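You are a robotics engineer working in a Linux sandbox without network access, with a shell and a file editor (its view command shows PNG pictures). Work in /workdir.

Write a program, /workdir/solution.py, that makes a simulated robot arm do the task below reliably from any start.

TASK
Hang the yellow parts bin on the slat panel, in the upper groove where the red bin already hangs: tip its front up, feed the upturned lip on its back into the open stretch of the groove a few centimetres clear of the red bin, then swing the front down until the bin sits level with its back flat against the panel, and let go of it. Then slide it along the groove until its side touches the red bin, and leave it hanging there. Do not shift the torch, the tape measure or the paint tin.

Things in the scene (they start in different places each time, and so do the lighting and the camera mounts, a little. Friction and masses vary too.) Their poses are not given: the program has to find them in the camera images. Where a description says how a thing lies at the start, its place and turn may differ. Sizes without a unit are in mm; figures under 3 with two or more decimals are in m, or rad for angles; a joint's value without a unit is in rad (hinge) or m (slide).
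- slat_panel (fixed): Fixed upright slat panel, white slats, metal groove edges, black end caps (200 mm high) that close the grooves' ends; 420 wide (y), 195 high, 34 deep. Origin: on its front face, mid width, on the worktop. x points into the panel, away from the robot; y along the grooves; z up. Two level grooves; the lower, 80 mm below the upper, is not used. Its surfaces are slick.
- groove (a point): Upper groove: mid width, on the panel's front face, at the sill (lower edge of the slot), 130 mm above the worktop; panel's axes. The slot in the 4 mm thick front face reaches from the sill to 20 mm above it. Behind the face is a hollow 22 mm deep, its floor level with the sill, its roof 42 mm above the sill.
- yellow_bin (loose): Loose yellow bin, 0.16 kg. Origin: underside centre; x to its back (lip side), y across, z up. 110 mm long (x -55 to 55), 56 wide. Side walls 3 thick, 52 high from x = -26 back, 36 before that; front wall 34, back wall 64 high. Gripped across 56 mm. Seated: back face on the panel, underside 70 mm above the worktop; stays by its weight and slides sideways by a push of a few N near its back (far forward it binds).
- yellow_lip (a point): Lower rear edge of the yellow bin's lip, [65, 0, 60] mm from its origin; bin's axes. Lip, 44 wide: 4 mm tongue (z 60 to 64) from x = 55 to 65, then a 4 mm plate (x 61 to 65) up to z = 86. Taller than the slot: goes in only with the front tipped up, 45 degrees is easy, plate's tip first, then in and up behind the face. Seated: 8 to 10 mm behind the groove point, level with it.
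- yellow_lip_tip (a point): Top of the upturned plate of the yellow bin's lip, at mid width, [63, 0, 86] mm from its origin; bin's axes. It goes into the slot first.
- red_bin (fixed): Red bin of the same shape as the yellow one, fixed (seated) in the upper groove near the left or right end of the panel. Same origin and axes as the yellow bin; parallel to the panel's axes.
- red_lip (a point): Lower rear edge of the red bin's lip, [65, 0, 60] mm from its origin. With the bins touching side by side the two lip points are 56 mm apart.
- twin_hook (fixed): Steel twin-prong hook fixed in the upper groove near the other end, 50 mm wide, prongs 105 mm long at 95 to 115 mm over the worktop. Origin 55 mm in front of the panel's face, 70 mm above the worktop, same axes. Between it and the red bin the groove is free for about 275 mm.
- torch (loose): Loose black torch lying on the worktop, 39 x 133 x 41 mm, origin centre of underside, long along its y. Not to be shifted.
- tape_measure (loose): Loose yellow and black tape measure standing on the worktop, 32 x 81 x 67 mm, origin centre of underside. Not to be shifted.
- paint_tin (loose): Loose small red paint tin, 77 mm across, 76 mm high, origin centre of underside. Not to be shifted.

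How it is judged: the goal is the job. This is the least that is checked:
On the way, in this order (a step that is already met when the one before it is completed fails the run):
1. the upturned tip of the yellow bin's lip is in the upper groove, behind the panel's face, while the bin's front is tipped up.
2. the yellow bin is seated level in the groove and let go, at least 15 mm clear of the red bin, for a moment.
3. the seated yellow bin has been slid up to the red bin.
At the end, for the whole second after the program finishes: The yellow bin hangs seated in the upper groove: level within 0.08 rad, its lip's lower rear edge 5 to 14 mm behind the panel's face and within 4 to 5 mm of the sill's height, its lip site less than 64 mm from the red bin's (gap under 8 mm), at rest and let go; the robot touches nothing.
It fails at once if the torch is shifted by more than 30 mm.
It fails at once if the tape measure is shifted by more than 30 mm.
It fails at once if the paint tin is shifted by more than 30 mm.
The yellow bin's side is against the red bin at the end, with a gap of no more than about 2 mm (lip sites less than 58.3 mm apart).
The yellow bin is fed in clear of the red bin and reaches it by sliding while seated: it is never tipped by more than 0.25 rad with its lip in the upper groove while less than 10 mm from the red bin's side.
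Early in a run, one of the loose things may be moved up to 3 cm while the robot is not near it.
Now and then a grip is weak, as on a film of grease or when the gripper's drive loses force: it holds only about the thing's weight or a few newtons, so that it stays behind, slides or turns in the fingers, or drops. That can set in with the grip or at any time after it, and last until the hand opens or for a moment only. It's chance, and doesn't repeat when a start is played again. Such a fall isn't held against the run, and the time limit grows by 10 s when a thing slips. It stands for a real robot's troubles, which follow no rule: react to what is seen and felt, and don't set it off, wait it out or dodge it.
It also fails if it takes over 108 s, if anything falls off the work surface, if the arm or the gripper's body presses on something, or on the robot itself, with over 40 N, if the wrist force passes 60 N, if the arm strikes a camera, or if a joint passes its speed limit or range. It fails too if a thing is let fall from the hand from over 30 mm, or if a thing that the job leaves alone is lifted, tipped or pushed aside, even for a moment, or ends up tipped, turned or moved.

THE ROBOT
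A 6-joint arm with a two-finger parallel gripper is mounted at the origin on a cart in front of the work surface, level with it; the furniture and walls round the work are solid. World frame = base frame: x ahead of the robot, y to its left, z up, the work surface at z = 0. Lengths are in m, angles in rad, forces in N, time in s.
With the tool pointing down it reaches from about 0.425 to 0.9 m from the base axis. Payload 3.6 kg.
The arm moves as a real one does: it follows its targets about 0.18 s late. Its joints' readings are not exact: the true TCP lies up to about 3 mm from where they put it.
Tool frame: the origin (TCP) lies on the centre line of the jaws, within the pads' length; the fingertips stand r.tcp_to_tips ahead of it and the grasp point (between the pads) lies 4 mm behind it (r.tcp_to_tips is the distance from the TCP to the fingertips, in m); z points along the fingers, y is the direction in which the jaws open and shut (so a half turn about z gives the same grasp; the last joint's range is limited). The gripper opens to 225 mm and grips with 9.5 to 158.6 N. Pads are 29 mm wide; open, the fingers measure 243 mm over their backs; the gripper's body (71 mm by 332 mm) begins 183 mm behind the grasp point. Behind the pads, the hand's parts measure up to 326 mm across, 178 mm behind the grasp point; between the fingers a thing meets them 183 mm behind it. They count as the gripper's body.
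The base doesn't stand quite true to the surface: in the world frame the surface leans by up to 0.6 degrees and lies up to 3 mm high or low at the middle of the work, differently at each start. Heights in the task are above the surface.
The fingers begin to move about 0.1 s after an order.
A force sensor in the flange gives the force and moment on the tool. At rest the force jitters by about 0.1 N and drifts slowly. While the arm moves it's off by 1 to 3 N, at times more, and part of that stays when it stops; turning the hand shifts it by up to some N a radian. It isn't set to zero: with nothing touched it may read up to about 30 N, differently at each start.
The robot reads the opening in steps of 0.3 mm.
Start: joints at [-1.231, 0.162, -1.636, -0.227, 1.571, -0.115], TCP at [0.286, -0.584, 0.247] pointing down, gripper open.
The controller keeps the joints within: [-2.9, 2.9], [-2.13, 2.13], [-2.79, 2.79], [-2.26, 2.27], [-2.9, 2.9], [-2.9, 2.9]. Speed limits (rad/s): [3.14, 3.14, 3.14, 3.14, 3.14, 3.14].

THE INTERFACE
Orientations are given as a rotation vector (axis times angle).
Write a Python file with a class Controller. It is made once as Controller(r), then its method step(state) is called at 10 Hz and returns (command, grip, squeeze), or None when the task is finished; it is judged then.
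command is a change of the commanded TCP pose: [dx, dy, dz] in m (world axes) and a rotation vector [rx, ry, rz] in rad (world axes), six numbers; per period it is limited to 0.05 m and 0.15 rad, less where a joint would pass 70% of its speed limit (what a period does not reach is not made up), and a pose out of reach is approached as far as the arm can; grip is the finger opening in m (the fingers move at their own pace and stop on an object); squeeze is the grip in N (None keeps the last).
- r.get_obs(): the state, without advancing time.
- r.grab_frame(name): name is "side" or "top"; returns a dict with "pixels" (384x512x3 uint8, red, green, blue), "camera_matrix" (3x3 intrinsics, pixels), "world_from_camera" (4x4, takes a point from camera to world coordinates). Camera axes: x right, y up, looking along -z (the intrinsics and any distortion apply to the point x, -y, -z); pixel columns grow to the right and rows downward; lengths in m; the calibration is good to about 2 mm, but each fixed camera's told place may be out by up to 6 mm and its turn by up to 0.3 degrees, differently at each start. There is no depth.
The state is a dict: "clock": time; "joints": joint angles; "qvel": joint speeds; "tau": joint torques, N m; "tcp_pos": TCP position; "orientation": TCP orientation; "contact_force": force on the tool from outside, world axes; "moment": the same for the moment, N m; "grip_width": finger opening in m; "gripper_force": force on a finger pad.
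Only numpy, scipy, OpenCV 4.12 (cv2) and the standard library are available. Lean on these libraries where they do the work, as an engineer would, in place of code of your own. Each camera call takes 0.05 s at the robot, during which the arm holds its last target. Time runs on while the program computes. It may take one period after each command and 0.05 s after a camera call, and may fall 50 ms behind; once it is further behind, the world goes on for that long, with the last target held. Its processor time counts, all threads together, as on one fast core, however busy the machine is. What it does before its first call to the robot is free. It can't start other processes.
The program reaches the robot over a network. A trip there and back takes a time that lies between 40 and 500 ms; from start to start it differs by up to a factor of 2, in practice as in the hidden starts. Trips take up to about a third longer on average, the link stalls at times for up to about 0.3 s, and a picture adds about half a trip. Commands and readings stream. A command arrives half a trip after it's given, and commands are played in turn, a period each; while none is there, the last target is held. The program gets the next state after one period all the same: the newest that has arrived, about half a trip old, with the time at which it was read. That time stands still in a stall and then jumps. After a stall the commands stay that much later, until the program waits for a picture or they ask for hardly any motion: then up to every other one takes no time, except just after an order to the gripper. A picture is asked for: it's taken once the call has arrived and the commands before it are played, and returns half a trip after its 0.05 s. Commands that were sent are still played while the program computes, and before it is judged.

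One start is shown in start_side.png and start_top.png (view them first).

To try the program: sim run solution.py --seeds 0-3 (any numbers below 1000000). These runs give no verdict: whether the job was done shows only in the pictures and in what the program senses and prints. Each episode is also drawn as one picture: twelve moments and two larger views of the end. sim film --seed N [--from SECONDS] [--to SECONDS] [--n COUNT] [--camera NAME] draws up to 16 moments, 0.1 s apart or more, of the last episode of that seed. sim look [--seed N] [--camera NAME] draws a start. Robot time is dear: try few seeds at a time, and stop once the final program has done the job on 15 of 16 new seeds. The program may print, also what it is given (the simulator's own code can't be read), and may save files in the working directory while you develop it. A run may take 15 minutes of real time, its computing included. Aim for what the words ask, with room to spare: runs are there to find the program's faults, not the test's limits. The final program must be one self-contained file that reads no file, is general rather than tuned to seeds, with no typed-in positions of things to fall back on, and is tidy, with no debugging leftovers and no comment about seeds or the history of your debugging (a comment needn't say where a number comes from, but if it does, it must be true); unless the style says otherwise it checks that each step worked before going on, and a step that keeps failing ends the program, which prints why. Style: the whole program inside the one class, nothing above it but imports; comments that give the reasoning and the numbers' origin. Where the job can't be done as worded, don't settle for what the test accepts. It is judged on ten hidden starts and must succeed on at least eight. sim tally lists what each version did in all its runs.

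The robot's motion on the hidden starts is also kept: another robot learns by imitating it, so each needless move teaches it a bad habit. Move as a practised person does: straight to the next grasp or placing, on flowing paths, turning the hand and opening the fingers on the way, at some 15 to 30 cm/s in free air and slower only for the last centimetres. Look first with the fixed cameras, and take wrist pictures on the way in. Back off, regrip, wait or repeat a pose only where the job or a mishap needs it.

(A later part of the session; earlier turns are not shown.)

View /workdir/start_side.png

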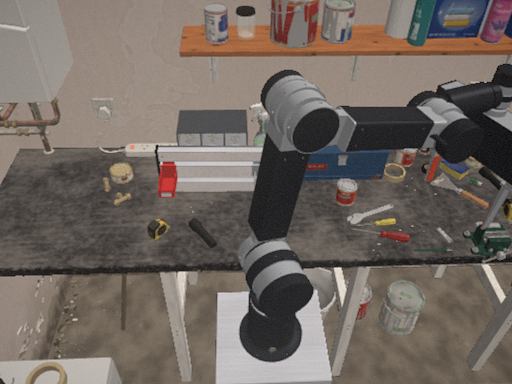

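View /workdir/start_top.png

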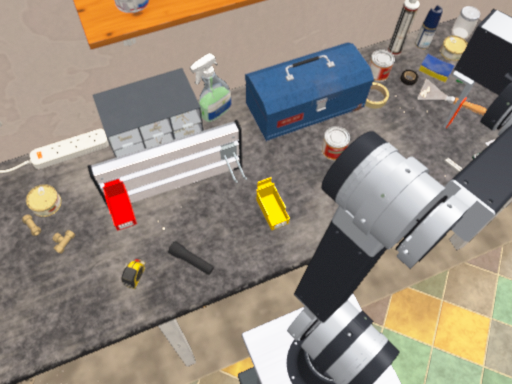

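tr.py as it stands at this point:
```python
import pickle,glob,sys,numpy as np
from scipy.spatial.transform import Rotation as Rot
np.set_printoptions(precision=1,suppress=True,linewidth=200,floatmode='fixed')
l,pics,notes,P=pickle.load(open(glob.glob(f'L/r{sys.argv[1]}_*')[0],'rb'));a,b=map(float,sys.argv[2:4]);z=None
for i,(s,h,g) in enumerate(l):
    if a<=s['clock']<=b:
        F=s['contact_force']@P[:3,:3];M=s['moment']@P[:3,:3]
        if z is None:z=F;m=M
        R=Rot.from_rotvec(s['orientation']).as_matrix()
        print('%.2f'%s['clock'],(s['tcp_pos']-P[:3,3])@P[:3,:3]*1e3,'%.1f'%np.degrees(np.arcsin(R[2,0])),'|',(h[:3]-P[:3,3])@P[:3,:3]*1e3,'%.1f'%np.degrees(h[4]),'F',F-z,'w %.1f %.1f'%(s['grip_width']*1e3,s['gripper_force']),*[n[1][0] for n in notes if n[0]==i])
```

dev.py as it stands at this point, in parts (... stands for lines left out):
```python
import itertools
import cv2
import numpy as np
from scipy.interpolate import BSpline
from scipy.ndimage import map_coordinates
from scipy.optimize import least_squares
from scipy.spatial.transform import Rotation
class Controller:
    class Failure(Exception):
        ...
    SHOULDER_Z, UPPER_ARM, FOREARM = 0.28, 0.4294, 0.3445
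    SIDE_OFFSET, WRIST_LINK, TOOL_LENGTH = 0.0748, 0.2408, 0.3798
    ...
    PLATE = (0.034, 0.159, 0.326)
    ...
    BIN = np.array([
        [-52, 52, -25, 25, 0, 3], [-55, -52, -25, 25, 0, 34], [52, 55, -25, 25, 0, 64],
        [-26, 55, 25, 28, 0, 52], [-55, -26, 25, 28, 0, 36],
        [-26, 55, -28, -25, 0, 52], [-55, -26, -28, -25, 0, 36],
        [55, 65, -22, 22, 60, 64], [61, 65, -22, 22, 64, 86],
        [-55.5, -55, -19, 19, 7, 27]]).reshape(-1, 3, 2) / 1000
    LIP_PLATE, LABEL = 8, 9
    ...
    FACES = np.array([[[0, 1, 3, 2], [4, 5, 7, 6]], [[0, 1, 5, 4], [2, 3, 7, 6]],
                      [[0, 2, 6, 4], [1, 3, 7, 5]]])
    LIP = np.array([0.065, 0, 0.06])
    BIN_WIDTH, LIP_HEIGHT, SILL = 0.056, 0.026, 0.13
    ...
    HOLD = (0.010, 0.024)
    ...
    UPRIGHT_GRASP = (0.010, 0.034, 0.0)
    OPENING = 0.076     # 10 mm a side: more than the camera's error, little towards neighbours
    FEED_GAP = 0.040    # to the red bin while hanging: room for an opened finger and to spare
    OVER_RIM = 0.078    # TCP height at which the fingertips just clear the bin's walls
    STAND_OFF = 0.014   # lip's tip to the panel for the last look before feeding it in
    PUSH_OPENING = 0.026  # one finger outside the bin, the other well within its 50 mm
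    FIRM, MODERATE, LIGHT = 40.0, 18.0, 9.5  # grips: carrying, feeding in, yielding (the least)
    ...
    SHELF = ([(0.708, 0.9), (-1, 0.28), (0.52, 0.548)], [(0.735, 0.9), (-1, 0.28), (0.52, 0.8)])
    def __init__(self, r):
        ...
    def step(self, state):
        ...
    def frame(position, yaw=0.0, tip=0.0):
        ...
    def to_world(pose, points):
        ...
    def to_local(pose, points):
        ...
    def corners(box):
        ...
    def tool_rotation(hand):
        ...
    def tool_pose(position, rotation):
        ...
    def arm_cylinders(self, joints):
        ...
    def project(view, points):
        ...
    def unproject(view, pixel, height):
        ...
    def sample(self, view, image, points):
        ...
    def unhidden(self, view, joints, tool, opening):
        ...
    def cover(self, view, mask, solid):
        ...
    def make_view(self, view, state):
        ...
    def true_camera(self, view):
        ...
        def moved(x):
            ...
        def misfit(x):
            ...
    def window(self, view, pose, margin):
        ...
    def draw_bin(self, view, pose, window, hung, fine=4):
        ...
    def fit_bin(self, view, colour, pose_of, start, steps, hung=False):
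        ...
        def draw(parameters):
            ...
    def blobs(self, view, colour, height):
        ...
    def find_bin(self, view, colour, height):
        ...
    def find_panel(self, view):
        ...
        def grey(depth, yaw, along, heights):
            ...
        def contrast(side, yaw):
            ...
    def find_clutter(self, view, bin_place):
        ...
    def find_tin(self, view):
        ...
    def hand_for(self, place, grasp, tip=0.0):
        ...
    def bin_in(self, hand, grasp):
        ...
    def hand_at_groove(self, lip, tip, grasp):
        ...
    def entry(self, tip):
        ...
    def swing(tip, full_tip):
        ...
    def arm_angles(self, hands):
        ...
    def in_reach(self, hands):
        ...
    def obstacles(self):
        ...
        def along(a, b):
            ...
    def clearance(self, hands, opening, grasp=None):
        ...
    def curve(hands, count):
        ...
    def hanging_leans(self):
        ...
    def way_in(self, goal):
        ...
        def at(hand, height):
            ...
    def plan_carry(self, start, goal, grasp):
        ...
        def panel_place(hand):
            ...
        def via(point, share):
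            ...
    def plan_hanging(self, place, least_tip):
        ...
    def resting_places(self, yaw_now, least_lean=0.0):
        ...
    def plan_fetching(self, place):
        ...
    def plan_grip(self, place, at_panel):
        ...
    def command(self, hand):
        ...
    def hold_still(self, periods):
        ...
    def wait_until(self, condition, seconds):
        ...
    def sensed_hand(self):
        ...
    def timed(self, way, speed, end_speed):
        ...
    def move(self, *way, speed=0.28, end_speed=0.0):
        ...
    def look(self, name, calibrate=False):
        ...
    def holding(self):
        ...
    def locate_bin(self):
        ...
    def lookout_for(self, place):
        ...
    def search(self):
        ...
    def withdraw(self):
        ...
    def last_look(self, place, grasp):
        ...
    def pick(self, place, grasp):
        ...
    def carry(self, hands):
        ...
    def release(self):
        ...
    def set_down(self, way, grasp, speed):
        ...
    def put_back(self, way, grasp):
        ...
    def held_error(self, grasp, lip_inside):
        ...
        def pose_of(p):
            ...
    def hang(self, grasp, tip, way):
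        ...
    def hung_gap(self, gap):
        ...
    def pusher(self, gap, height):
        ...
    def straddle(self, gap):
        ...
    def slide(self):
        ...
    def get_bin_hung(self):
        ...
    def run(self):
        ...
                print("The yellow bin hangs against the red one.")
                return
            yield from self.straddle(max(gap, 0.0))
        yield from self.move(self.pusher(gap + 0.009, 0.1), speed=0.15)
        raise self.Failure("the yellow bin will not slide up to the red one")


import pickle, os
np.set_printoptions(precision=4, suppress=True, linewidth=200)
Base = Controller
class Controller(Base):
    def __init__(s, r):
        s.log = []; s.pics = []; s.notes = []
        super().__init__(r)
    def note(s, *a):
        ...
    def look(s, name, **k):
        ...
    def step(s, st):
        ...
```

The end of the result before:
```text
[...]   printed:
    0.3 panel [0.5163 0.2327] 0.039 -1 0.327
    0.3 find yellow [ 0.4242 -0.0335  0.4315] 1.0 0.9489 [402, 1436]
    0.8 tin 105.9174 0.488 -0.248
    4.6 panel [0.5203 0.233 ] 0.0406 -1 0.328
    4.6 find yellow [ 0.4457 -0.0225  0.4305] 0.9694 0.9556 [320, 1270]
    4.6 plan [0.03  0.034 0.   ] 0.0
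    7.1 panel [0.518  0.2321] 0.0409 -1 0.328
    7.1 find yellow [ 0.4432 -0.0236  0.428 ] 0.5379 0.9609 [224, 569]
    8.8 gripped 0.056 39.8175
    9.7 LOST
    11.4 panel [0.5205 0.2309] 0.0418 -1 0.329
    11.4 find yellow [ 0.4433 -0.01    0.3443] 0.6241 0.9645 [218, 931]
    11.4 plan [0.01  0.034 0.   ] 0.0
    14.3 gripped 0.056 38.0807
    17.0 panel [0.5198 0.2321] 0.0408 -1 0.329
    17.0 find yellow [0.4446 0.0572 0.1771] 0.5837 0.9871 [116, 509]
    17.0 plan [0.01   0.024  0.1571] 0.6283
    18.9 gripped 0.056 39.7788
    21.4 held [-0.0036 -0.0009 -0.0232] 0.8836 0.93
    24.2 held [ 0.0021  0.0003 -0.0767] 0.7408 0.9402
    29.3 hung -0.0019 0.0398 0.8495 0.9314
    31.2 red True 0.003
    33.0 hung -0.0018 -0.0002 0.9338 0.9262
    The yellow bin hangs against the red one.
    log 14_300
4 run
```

```bash
cd /workdir; cat > t7.py <<'E'
exec(open('dev.py').read().split('import pickle, os')[0])
import pickle,time,glob
np.set_printoptions(precision=1,suppress=True,linewidth=200)
c=Controller(None);c.note=lambda *a:None
def fk(q):
    R=Rotation.from_rotvec([0,0,q[0]]);p=np.array([0,0,.28])
    for ax,a,d in(([0,1,0],q[1],[0,0,.4294]),([0,-1,0],q[2],[0,0,.3445]),([0,1,0],q[3],[0,.0748,.2408]),([0,0,1],q[4],[0,-.3798,0])):
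        R=R*Rotation.from_rotvec(np.array(ax)*a);p=p+R.apply(d)
    R=R*Rotation.from_rotvec([0,-q[5],0])*Rotation.from_matrix([[0,-1,0],[0,0,-1],[1,0,0]]);return p,R
def shifted(st,dt):
    q=st['joints']+dt*st['qvel'];p,R=fk(q);return st|{'joints':q,'tcp_pos':p,'orientation':R.as_rotvec()}
for r in(11,12,13,14,2,3,4,7):
    l,pics,notes,P=pickle.load(open(glob.glob(f'L/r{r}_*')[0],'rb'));print('run',r)
    for f,st,n in pics:
        if n!='top':continue
        f=f|{'world_from_camera':pics[0][0].get('told',pics[0][0]['world_from_camera'])};o=[]
        for dt in(0,-.05,-.1):
            v=c.make_view(f,shifted(st,dt));T=c.true_camera(v)
            if T is not None:o.append(c.unproject({**v,'world_from_camera':T},c.project(v,[.55,.1,0]),0)[:2]*1e3-[550,100])
        print('  %.1f'%st['clock'],(st['tcp_pos']*1e3).round(),'v',(fk(st['joints']+.01*st['qvel'])[0]-fk(st['joints'])[0])*1e5,*o)
E
python3 t7.py; python3 tr.py 14 8 11.3;  python3 tr.py 14 21.5 27 | awk 'NR%2'
```

```text
run 11
  0.2 [ 285. -584.  246.] v [ 0.  -0.4 -0. ] [-6.8 -2.7] [-6.8 -2.7] [-6.8 -2.7]
  3.8 [ 483. -279.  181.] v [ 0.2  1.8 -5.2] [-1.4 -0.4] [-1.4 -0.5] [-1.5 -0.6]
  6.3 [ 549. -224.   79.] v [ 1.7 -1.  -5.4] [-3.7 -1.5] [-3.5 -1.5] [-3.4 -1.6]
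  13.6 [536. 132. 112.] v [ 1.7  4.2 -8.8] [-1.9 -1.4] [-1.6 -1.7] [-1.4 -2. ]
  16.0 [569. 129. 147.] v [ 1.6 -1.1  0.2] [-0.4 -3. ] [-0.5 -3. ] [-0.5 -2.9]
  21.8 [607. 150. 110.] v [-5.8 -0.6 -8.4] [-1.4 -3.3] [-1.  -3.3] [-0.6 -3.3]
  25.3 [602. 111. 170.] v [-0.2 -0.3  3.7] [ 0.9 -3.4] [ 0.8 -3.3] [ 0.7 -3.3]
run 12
  0.3 [ 285. -584.  246.] v [-0.6  1.  -1. ]
  4.6 [466. -31. 180.] v [6.5 3.2 2.4] [0.8 0.3] [0.4 0.1] [-0.1 -0.1]
  7.2 [433.  -6.  80.] v [ -4.1   1.1 -11.8] [-4.1 -1.3] [-3.8 -1.4] [-3.4 -1.6]
  14.6 [501. 191.  34.] v [ 9.  -4.7  0.7] [ 1.3 -3.8] [ 0.7 -3.5] [ 0.2 -3.3]
  20.4 [486. 284. 117.] v [-4.  -1.1 -4.8] [-3.2 -3.4] [-2.9 -3.3] [-2.6 -3.3]
  22.8 [515. 283. 148.] v [0.  0.8 1.5] [-0.6 -3.5] [-0.7 -3.5] [-0.8 -3.6]
  28.3 [553. 257. 109.] v [-2.6 -2.5 -5. ] [-1.6 -4.2] [-1.4 -4.1] [-1.2 -4. ]
  31.9 [554. 296. 170.] v [0.7 0.9 3.7] [ 1.5 -4.1] [ 1.4 -4.2] [ 1.2 -4.2]
run 13
  0.4 [ 285. -584.  246.] v [-0.1 -0.4 -0.4] [2.  5.3] [1.2 6.4] [1.2 6.4]
  4.2 [ 521. -220.  179.] v [ 7.5 -2.1  7.2] [0.4 5.5] [-0.   5.6] [-0.4  5.7]
  7.1 [ 522. -203.   79.] v [-1.1  0.3 -4.9] [-3.7  6.2] [-3.5  6.2] [-3.3  6.1]
  14.7 [506. 228. 104.] v [1.8 4.6 0.8] [1.4 5.4] [1.3 5.2] [1.2 4.9]
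  20.0 [528. 192.  33.] v [ 6.6 -0.3  6.8] [2.8 3.1] [2.4 3.3] [2.1 3.4]
  25.4 [512. 227. 116.] v [ 5.1 -1.4  3.5] [3.2 3.2] [2.8 3.3] [2.4 3.5]
  28.0 [549. 229. 151.] v [ 0.7 -0.2  0. ] [-0.3  3.8] [-0.3  3.8] [-0.4  3.8]
  34.0 [583. 207. 109.] v [-1.8 -0.8 -2.7] [-1.4  3.8] [-1.2  3.8] [-1.1  3.8]
  37.8 [580. 245. 170.] v [1.6 1.3 3.5] [1.8 3.6] [1.6 3.6] [1.4 3.6]
run 14
  0.3 [ 285. -584.  246.] v [-0.1  0.3 -0.5] [2.7 2.6] [2.7 2.6] [2.7 2.6]
  4.6 [434. -84. 181.] v [-0.   2.2 -4. ] [6.9 2.4] [6.9 2.3] [6.9 2.2]
  7.1 [473. -10.  79.] v [ 0.9  0.2 -4.3] [4.6 1.5] [4.8 1.5] [5.  1.4]
  11.4 [435.  56. 180.] v [ 0.4 -2.2  2.8] [ 7.1 -0.2] [ 7. -0.] [7.  0.2]
  17.0 [454.  59.  35.] v [-0.8 -0.7 -0.6] [6.3 1.1] [6.4 1.1] [6.5 1.2]
  21.4 [429. 131.  97.] v [2.4 4.7 3.7]
  24.2 [462. 133. 140.] v [1.7 0.1 1.3] [7.7 1.4] [7.7 1.4] [7.7 1.4]
  29.3 [497. 111. 109.] v [-2.5 -0.6 -4.6] [5.3 0.9] [5.6 0.9] [5.8 0.9]
  33.0 [495. 150. 170.] v [ 1.4 -0.9  3.6] [8.1 0.3] [7.9 0.4] [7.8 0.4]
run 2
  0.2 [ 285. -584.  246.] v [-0.3  0.2  0.7] [2.3 1.9] [2.3 1.9] [2.3 1.9]
  3.6 [ 481. -154.  146.] v [ 0.6  1.5 -1.8] [0.6 1.4] [0.6 1.3] [0.6 1.2]
  10.2 [505. 213.  35.] v [ 6.2 -0.7  3.7] [ 0.8 -0.2] [ 0.6 -0.1] [ 0.4 -0. ]
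  14.9 [489. 288. 116.] v [3.8 5.5 3.2] [2.5 2.6] [2.2 2.4] [1.8 2.2]
  17.4 [523. 287. 150.] v [ 1.  -0.   0.8] [0.6 1.4] [0.5 1.4] [0.5 1.4]
  22.9 [557. 263. 109.] v [-2.5 -1.2 -3.7] [-0.1 -0. ] [0.1 0. ] [0.2 0.1]
  26.4 [559. 299. 170.] v [ 2.  -0.4  3.1] [ 2.1 -0. ] [ 1.9 -0. ] [ 1.7 -0. ]
run 3
  0.3 [ 285. -584.  246.] v [ 0.9 -0.3  0.5]
  3.8 [ 527. -143.  146.] v [ 0.3  0.1 -1.1] [-10.3  -2.3] [-10.3  -2.4] [-10.2  -2.4]
  10.8 [573. 195.  35.] v [-0.1  0.4 -0.4] [-11.2  -4. ] [-11.1  -4. ] [-11.1  -4.1]
  15.5 [559. 253. 116.] v [4.  0.  0.5] [-7.2 -5.8] [-7.5 -5.7] [-7.8 -5.7]
  18.0 [594. 248. 150.] v [0.  0.2 0.4] [-10.5  -5.5] [-10.2  -5.5] [-10.3  -5.5]
  23.9 [626. 223. 110.] v [-5.3 -2.5 -7.8] [-12.   -5.8] [-11.6  -5.8] [-11.2  -5.7]
  27.5 [630. 258. 170.] v [0.5 0.7 2.8] [-9.1 -6. ] [-9.2 -6. ] [-9.4 -6.1]
run 4
  0.2 [ 285. -584.  246.] v [1.2 0.1 0.8] [-3.3  5.9] [-3.3  5.9] [-3.4  5.9]
  3.6 [ 433. -165.  147.] v [ 1.2  6.9 -7.2] [-4.1  7.3] [-4.1  6.9] [-4.1  6.4]
  10.2 [520. 222.  35.] v [ 0.2 -2.9 -0.7] [-2.9  2.7] [-2.9  2.7] [-3.   2.8]
  15.1 [495. 253. 116.] v [3.8 2.6 1.7] [-1.3  2.9] [-1.6  2.8] [-2.   2.7]
  17.5 [531. 258. 151.] v [0.1 0.7 0.8] [-2.8  2.3] [-2.8  2.2] [-2.8  2.3]
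  23.2 [567. 240. 109.] v [-2.3 -0.6 -4.6] [-3.8  2.2] [-3.5  2.2] [-3.3  2.2]
  26.6 [562. 276. 170.] v [ 2.1 -0.7  3.6] [-1.3  2.1] [-1.6  2.1] [-1.8  2.2]
run 7
  0.2 [ 285. -584.  246.] v [-0.2 -0.8  1.1] [-5.9  6.8] [-5.9  6.9] [-5.9  6.9]
  4.2 [ 492. -211.  146.] v [ 3.8  5.9 -4.9] [-4.3  8.1] [-4.4  7.6] [-4.6  7.2]
  11.9 [476. 105.  23.] v [-1.3  1.2 -1.2] [-2.9  4.3] [-3.   4.3] [-2.9  4.2]
  16.6 [483. 107. 104.] v [5.3 0.9 3.1] [-0.9  3.7] [-1.4  3.7] [-1.8  3.6]
  19.2 [517. 108. 144.] v [-0.1  1.   0.4] [-3.5  3.3] [-3.5  3.2] [-3.5  3.2]
  24.6 [553.  84. 110.] v [-0.4  0.5 -5.8] [-5.4  4. ] [-5.1  3.9] [-4.9  3.9]
  28.1 [551. 123. 170.] v [ 1.2 -0.1  3.8] [-2.  3.] [-2.2  3.1] [-2.3  3.1]
8.07 [ -56.5 -239.7   52.1] 0.0 | [ -56.7 -240.0   34.0] 0.0 F [0.0 0.0 0.0] w 75.9 0.0
8.18 [ -56.7 -239.7   43.9] 0.0 | [ -56.7 -240.0   34.0] 0.0 F [-0.3 -1.5 -0.5] w 75.9 0.0
8.24 [ -56.8 -239.6   39.9] 0.0 | [ -56.7 -240.0   34.0] 0.0 F [-0.1 -0.9 -1.6] w 75.9 0.0
8.37 [ -56.8 -239.7   35.9] 0.0 | [ -56.7 -240.0   34.0] 0.0 F [-0.4 -0.2 -0.9] w 75.9 0.0
8.46 [ -56.6 -239.7   35.0] 0.1 | [ -56.7 -240.0   34.0] 0.0 F [ 0.3  0.0 -0.6] w 75.9 0.0
8.57 [ -56.5 -239.7   34.7] 0.1 | [ -56.7 -240.0   34.0] 0.0 F [ 0.1 -0.1 -0.1] w 73.1 0.0
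8.65 [ -56.5 -239.7   34.7] 0.1 | [ -56.7 -240.0   34.0] 0.0 F [ 0.1 -0.1 -0.4] w 64.5 0.0
8.78 [ -56.5 -239.7   34.6] 0.1 | [ -56.7 -239.9   36.2] 0.0 F [-0.7 -0.3  0.9] w 56.0 39.8 gripped
8.87 [ -56.5 -239.7   34.6] 0.1 | [ -56.7 -239.5   42.4] 0.0 F [-0.8 -0.3  1.4] w 56.0 39.8
8.97 [ -56.4 -239.8   34.6] 0.1 | [ -56.6 -237.4   52.2] 0.0 F [-0.1 -0.1 -0.0] w 56.0 6.2
9.07 [ -56.5 -240.0   34.5] 0.1 | [ -56.4 -231.9   62.4] 0.0 F [-0.2 -0.1 -0.2] w 56.0 4.1
9.18 [ -56.5 -240.1   34.6] 0.1 | [ -56.0 -223.5   69.4] 0.0 F [ 0.0 -0.1 -0.1] w 56.0 4.0
9.25 [ -56.8 -240.0   34.5] 0.0 | [ -55.5 -211.3   73.4] 0.0 F [ 1.4 -1.5  0.3] w 56.0 4.0
9.37 [ -61.3 -239.0   36.2] -0.4 | [ -54.8 -195.4   74.0] 0.0 F [-1.4  0.6 -4.0] w 56.0 4.0
9.47 [ -60.8 -238.7   44.3] -0.3 | [ -54.2 -182.2   74.0] 0.0 F [-0.4 -1.3 -1.9] w 56.0 4.0
9.56 [ -60.1 -235.7   52.7] -0.3 | [ -53.8 -172.6   74.0] 0.0 F [-0.6 -2.9 -1.1] w 56.0 4.0
9.68 [ -59.4 -227.8   61.7] -0.3 | [ -54.4 -172.6   75.8] 0.0 F [-0.8 -1.9  1.0] w 34.6 0.0 LOST
9.75 [ -59.0 -220.2   65.7] -0.3 | [ -56.3 -172.6   81.1] 0.0 F [-1.0 -2.2 -1.1] w 14.4 0.1
9.87 [ -58.3 -205.1   68.9] -0.3 | [ -59.5 -172.6   90.0] 0.0 F [-0.7 -0.3 -1.0] w 1.1 0.1
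9.97 [ -57.8 -192.1   69.9] -0.3 | [ -64.0 -172.6  102.4] 0.0 F [-1.4  1.1 -0.7] w 0.6 0.0
10.07 [ -57.3 -181.6   70.7] -0.3 | [ -69.7 -172.6  118.4] 0.0 F [-0.7  1.9 -1.6] w 1.4 0.0
10.15 [ -57.7 -177.8   71.7] -0.3 | [ -75.9 -172.6  135.6] 0.0 F [-0.3  0.0 -1.1] w 8.9 0.0
10.25 [ -57.8 -175.2   76.5] -0.2 | [ -81.6 -172.6  151.6] 0.0 F [ 0.3  0.4 -1.4] w 21.6 0.0
10.38 [ -59.7 -173.9   86.7] -0.1 | [ -86.0 -172.6  164.0] 0.0 F [ 0.0 -0.1 -1.5] w 38.5 0.0
10.47 [ -63.3 -173.5   97.8] -0.1 | [ -89.2 -172.6  172.9] 0.0 F [-0.9 -1.6 -1.0] w 52.1 0.0
10.55 [ -66.8 -173.3  108.1] -0.1 | [ -91.1 -172.6  178.2] 0.0 F [ 0.8  0.1 -1.1] w 62.0 0.0
10.66 [ -72.6 -172.8  125.1] -0.0 | [ -91.8 -172.6  180.0] 0.0 F [-2.1 -1.3 -1.2] w 74.0 0.0
10.77 [ -78.5 -172.3  142.2] -0.0 | [ -91.8 -172.6  180.0] 0.0 F [-0.3 -1.6 -2.6] w 75.9 0.0
10.86 [ -83.0 -171.9  154.8] 0.0 | [ -91.8 -172.6  180.0] 0.0 F [-1.4  0.5  0.1] w 75.9 0.0
10.97 [ -87.2 -171.6  166.3] 0.0 | [ -91.4 -174.2  179.1] 0.0 F [-0.6  0.3 -0.8] w 75.9 0.0 find panel find torch plan
21.51 [-95.1 -96.6  96.9] -26.9 | [-92.2 -96.0 100.3] -27.0 F [0.0 0.0 0.0] w 56.0 39.9
21.72 [-94.9 -96.3  97.1] -26.9 | [-88.9 -96.0 104.5] -27.0 F [ 0.2 -0.2 -0.2] w 56.0 18.0
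21.90 [-94.0 -96.2  98.4] -27.0 | [-85.7 -96.0 108.8] -27.0 F [-0.0  0.0 -0.6] w 56.0 18.0
22.10 [-91.1 -96.0 102.1] -26.9 | [-82.4 -96.0 113.0] -27.0 F [ 0.2  0.3 -0.0] w 56.0 18.0
22.32 [-87.7 -95.8 106.6] -26.9 | [-79.1 -96.0 117.3] -27.0 F [ 0.1  0.3 -0.0] w 56.0 18.0
22.50 [-84.7 -95.6 110.5] -26.9 | [-75.9 -96.0 121.5] -27.0 F [ 0.0  0.4 -0.4] w 56.0 18.0
22.71 [-81.4 -95.4 114.9] -26.9 | [-72.6 -96.0 125.8] -27.0 F [-0.0  0.4 -0.1] w 56.0 18.0
22.92 [-78.1 -95.2 119.2] -26.9 | [-69.3 -96.0 130.0] -27.0 F [-0.8  0.1  0.4] w 56.0 18.0
23.12 [-75.0 -95.3 123.3] -27.0 | [-66.0 -96.0 134.2] -27.0 F [-0.0  0.4  0.1] w 56.0 18.0
23.32 [-71.6 -95.7 127.5] -27.0 | [-62.8 -96.0 138.5] -27.0 F [-0.2 -0.3  0.1] w 56.0 18.0
23.50 [-68.4 -95.8 131.4] -26.9 | [-61.7 -96.0 139.9] -27.0 F [ 0.7 -0.5 -0.4] w 56.0 18.0
23.68 [-65.5 -95.8 135.3] -26.9 | [-61.6 -96.0 139.8] -26.9 F [ 0.4 -0.3 -0.1] w 56.0 18.0 held swing
24.38 [-61.6 -96.2 140.4] -26.9 | [-61.3 -96.0 138.5] -25.8 F [-0.1  0.1 -0.1] w 56.0 18.0
24.57 [-61.6 -96.3 140.4] -26.9 | [-60.5 -96.0 136.1] -23.8 F [-0.0  0.2  0.1] w 56.0 18.0
24.77 [-60.7 -96.4 139.2] -26.6 | [-59.5 -96.0 132.7] -20.9 F [ 0.6  0.4 -0.2] w 56.0 18.0
24.98 [-60.5 -96.8 137.3] -25.0 | [-58.3 -96.0 128.4] -17.4 F [ 0.4 -0.1  0.3] w 56.0 18.0
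25.18 [-59.6 -97.4 135.0] -22.7 | [-56.8 -96.0 123.6] -13.3 F [-0.1 -0.2  0.0] w 56.0 18.0
25.36 [-58.4 -98.2 131.9] -20.0 | [-55.1 -96.0 118.6] -9.0 F [0.1 1.5 0.8] w 56.0 18.0
25.57 [-56.8 -98.5 127.1] -16.0 | [-53.4 -96.0 112.5] -4.7 F [0.2 0.4 0.4] w 56.0 18.0
25.77 [-55.3 -98.5 122.5] -12.1 | [-51.7 -96.0 106.8] -0.6 F [-0.5 -1.0 -0.1] w 56.0 18.0
25.98 [-53.5 -98.5 116.5] -7.4 | [-50.0 -96.0 102.0] 2.9 F [-1.4 -0.8  0.2] w 56.0 9.5
26.16 [-51.9 -98.5 111.2] -3.7 | [-48.7 -96.0  98.1] 5.8 F [-0.1  0.4  0.4] w 56.0 9.5
26.38 [-50.1 -98.6 105.1] 0.7 | [-47.6 -96.0  95.5] 7.8 F [-0.2 -0.6 -0.5] w 56.0 9.5
26.58 [-48.7 -98.5 100.7] 4.0 | [-47.1 -96.0  94.2] 8.9 F [ 0.2  0.8 -0.4] w 56.0 9.5
26.78 [-46.6 -98.5 100.2] 6.8 | [-47.0 -96.0  94.0] 9.0 F [-0.1  0.1  0.1] w 56.0 9.5
26.97 [-45.4 -98.5  99.4] 8.5 | [-47.0 -96.0  94.0] 9.0 F [-1.0  0.4 -0.5] w 56.0 9.5
```

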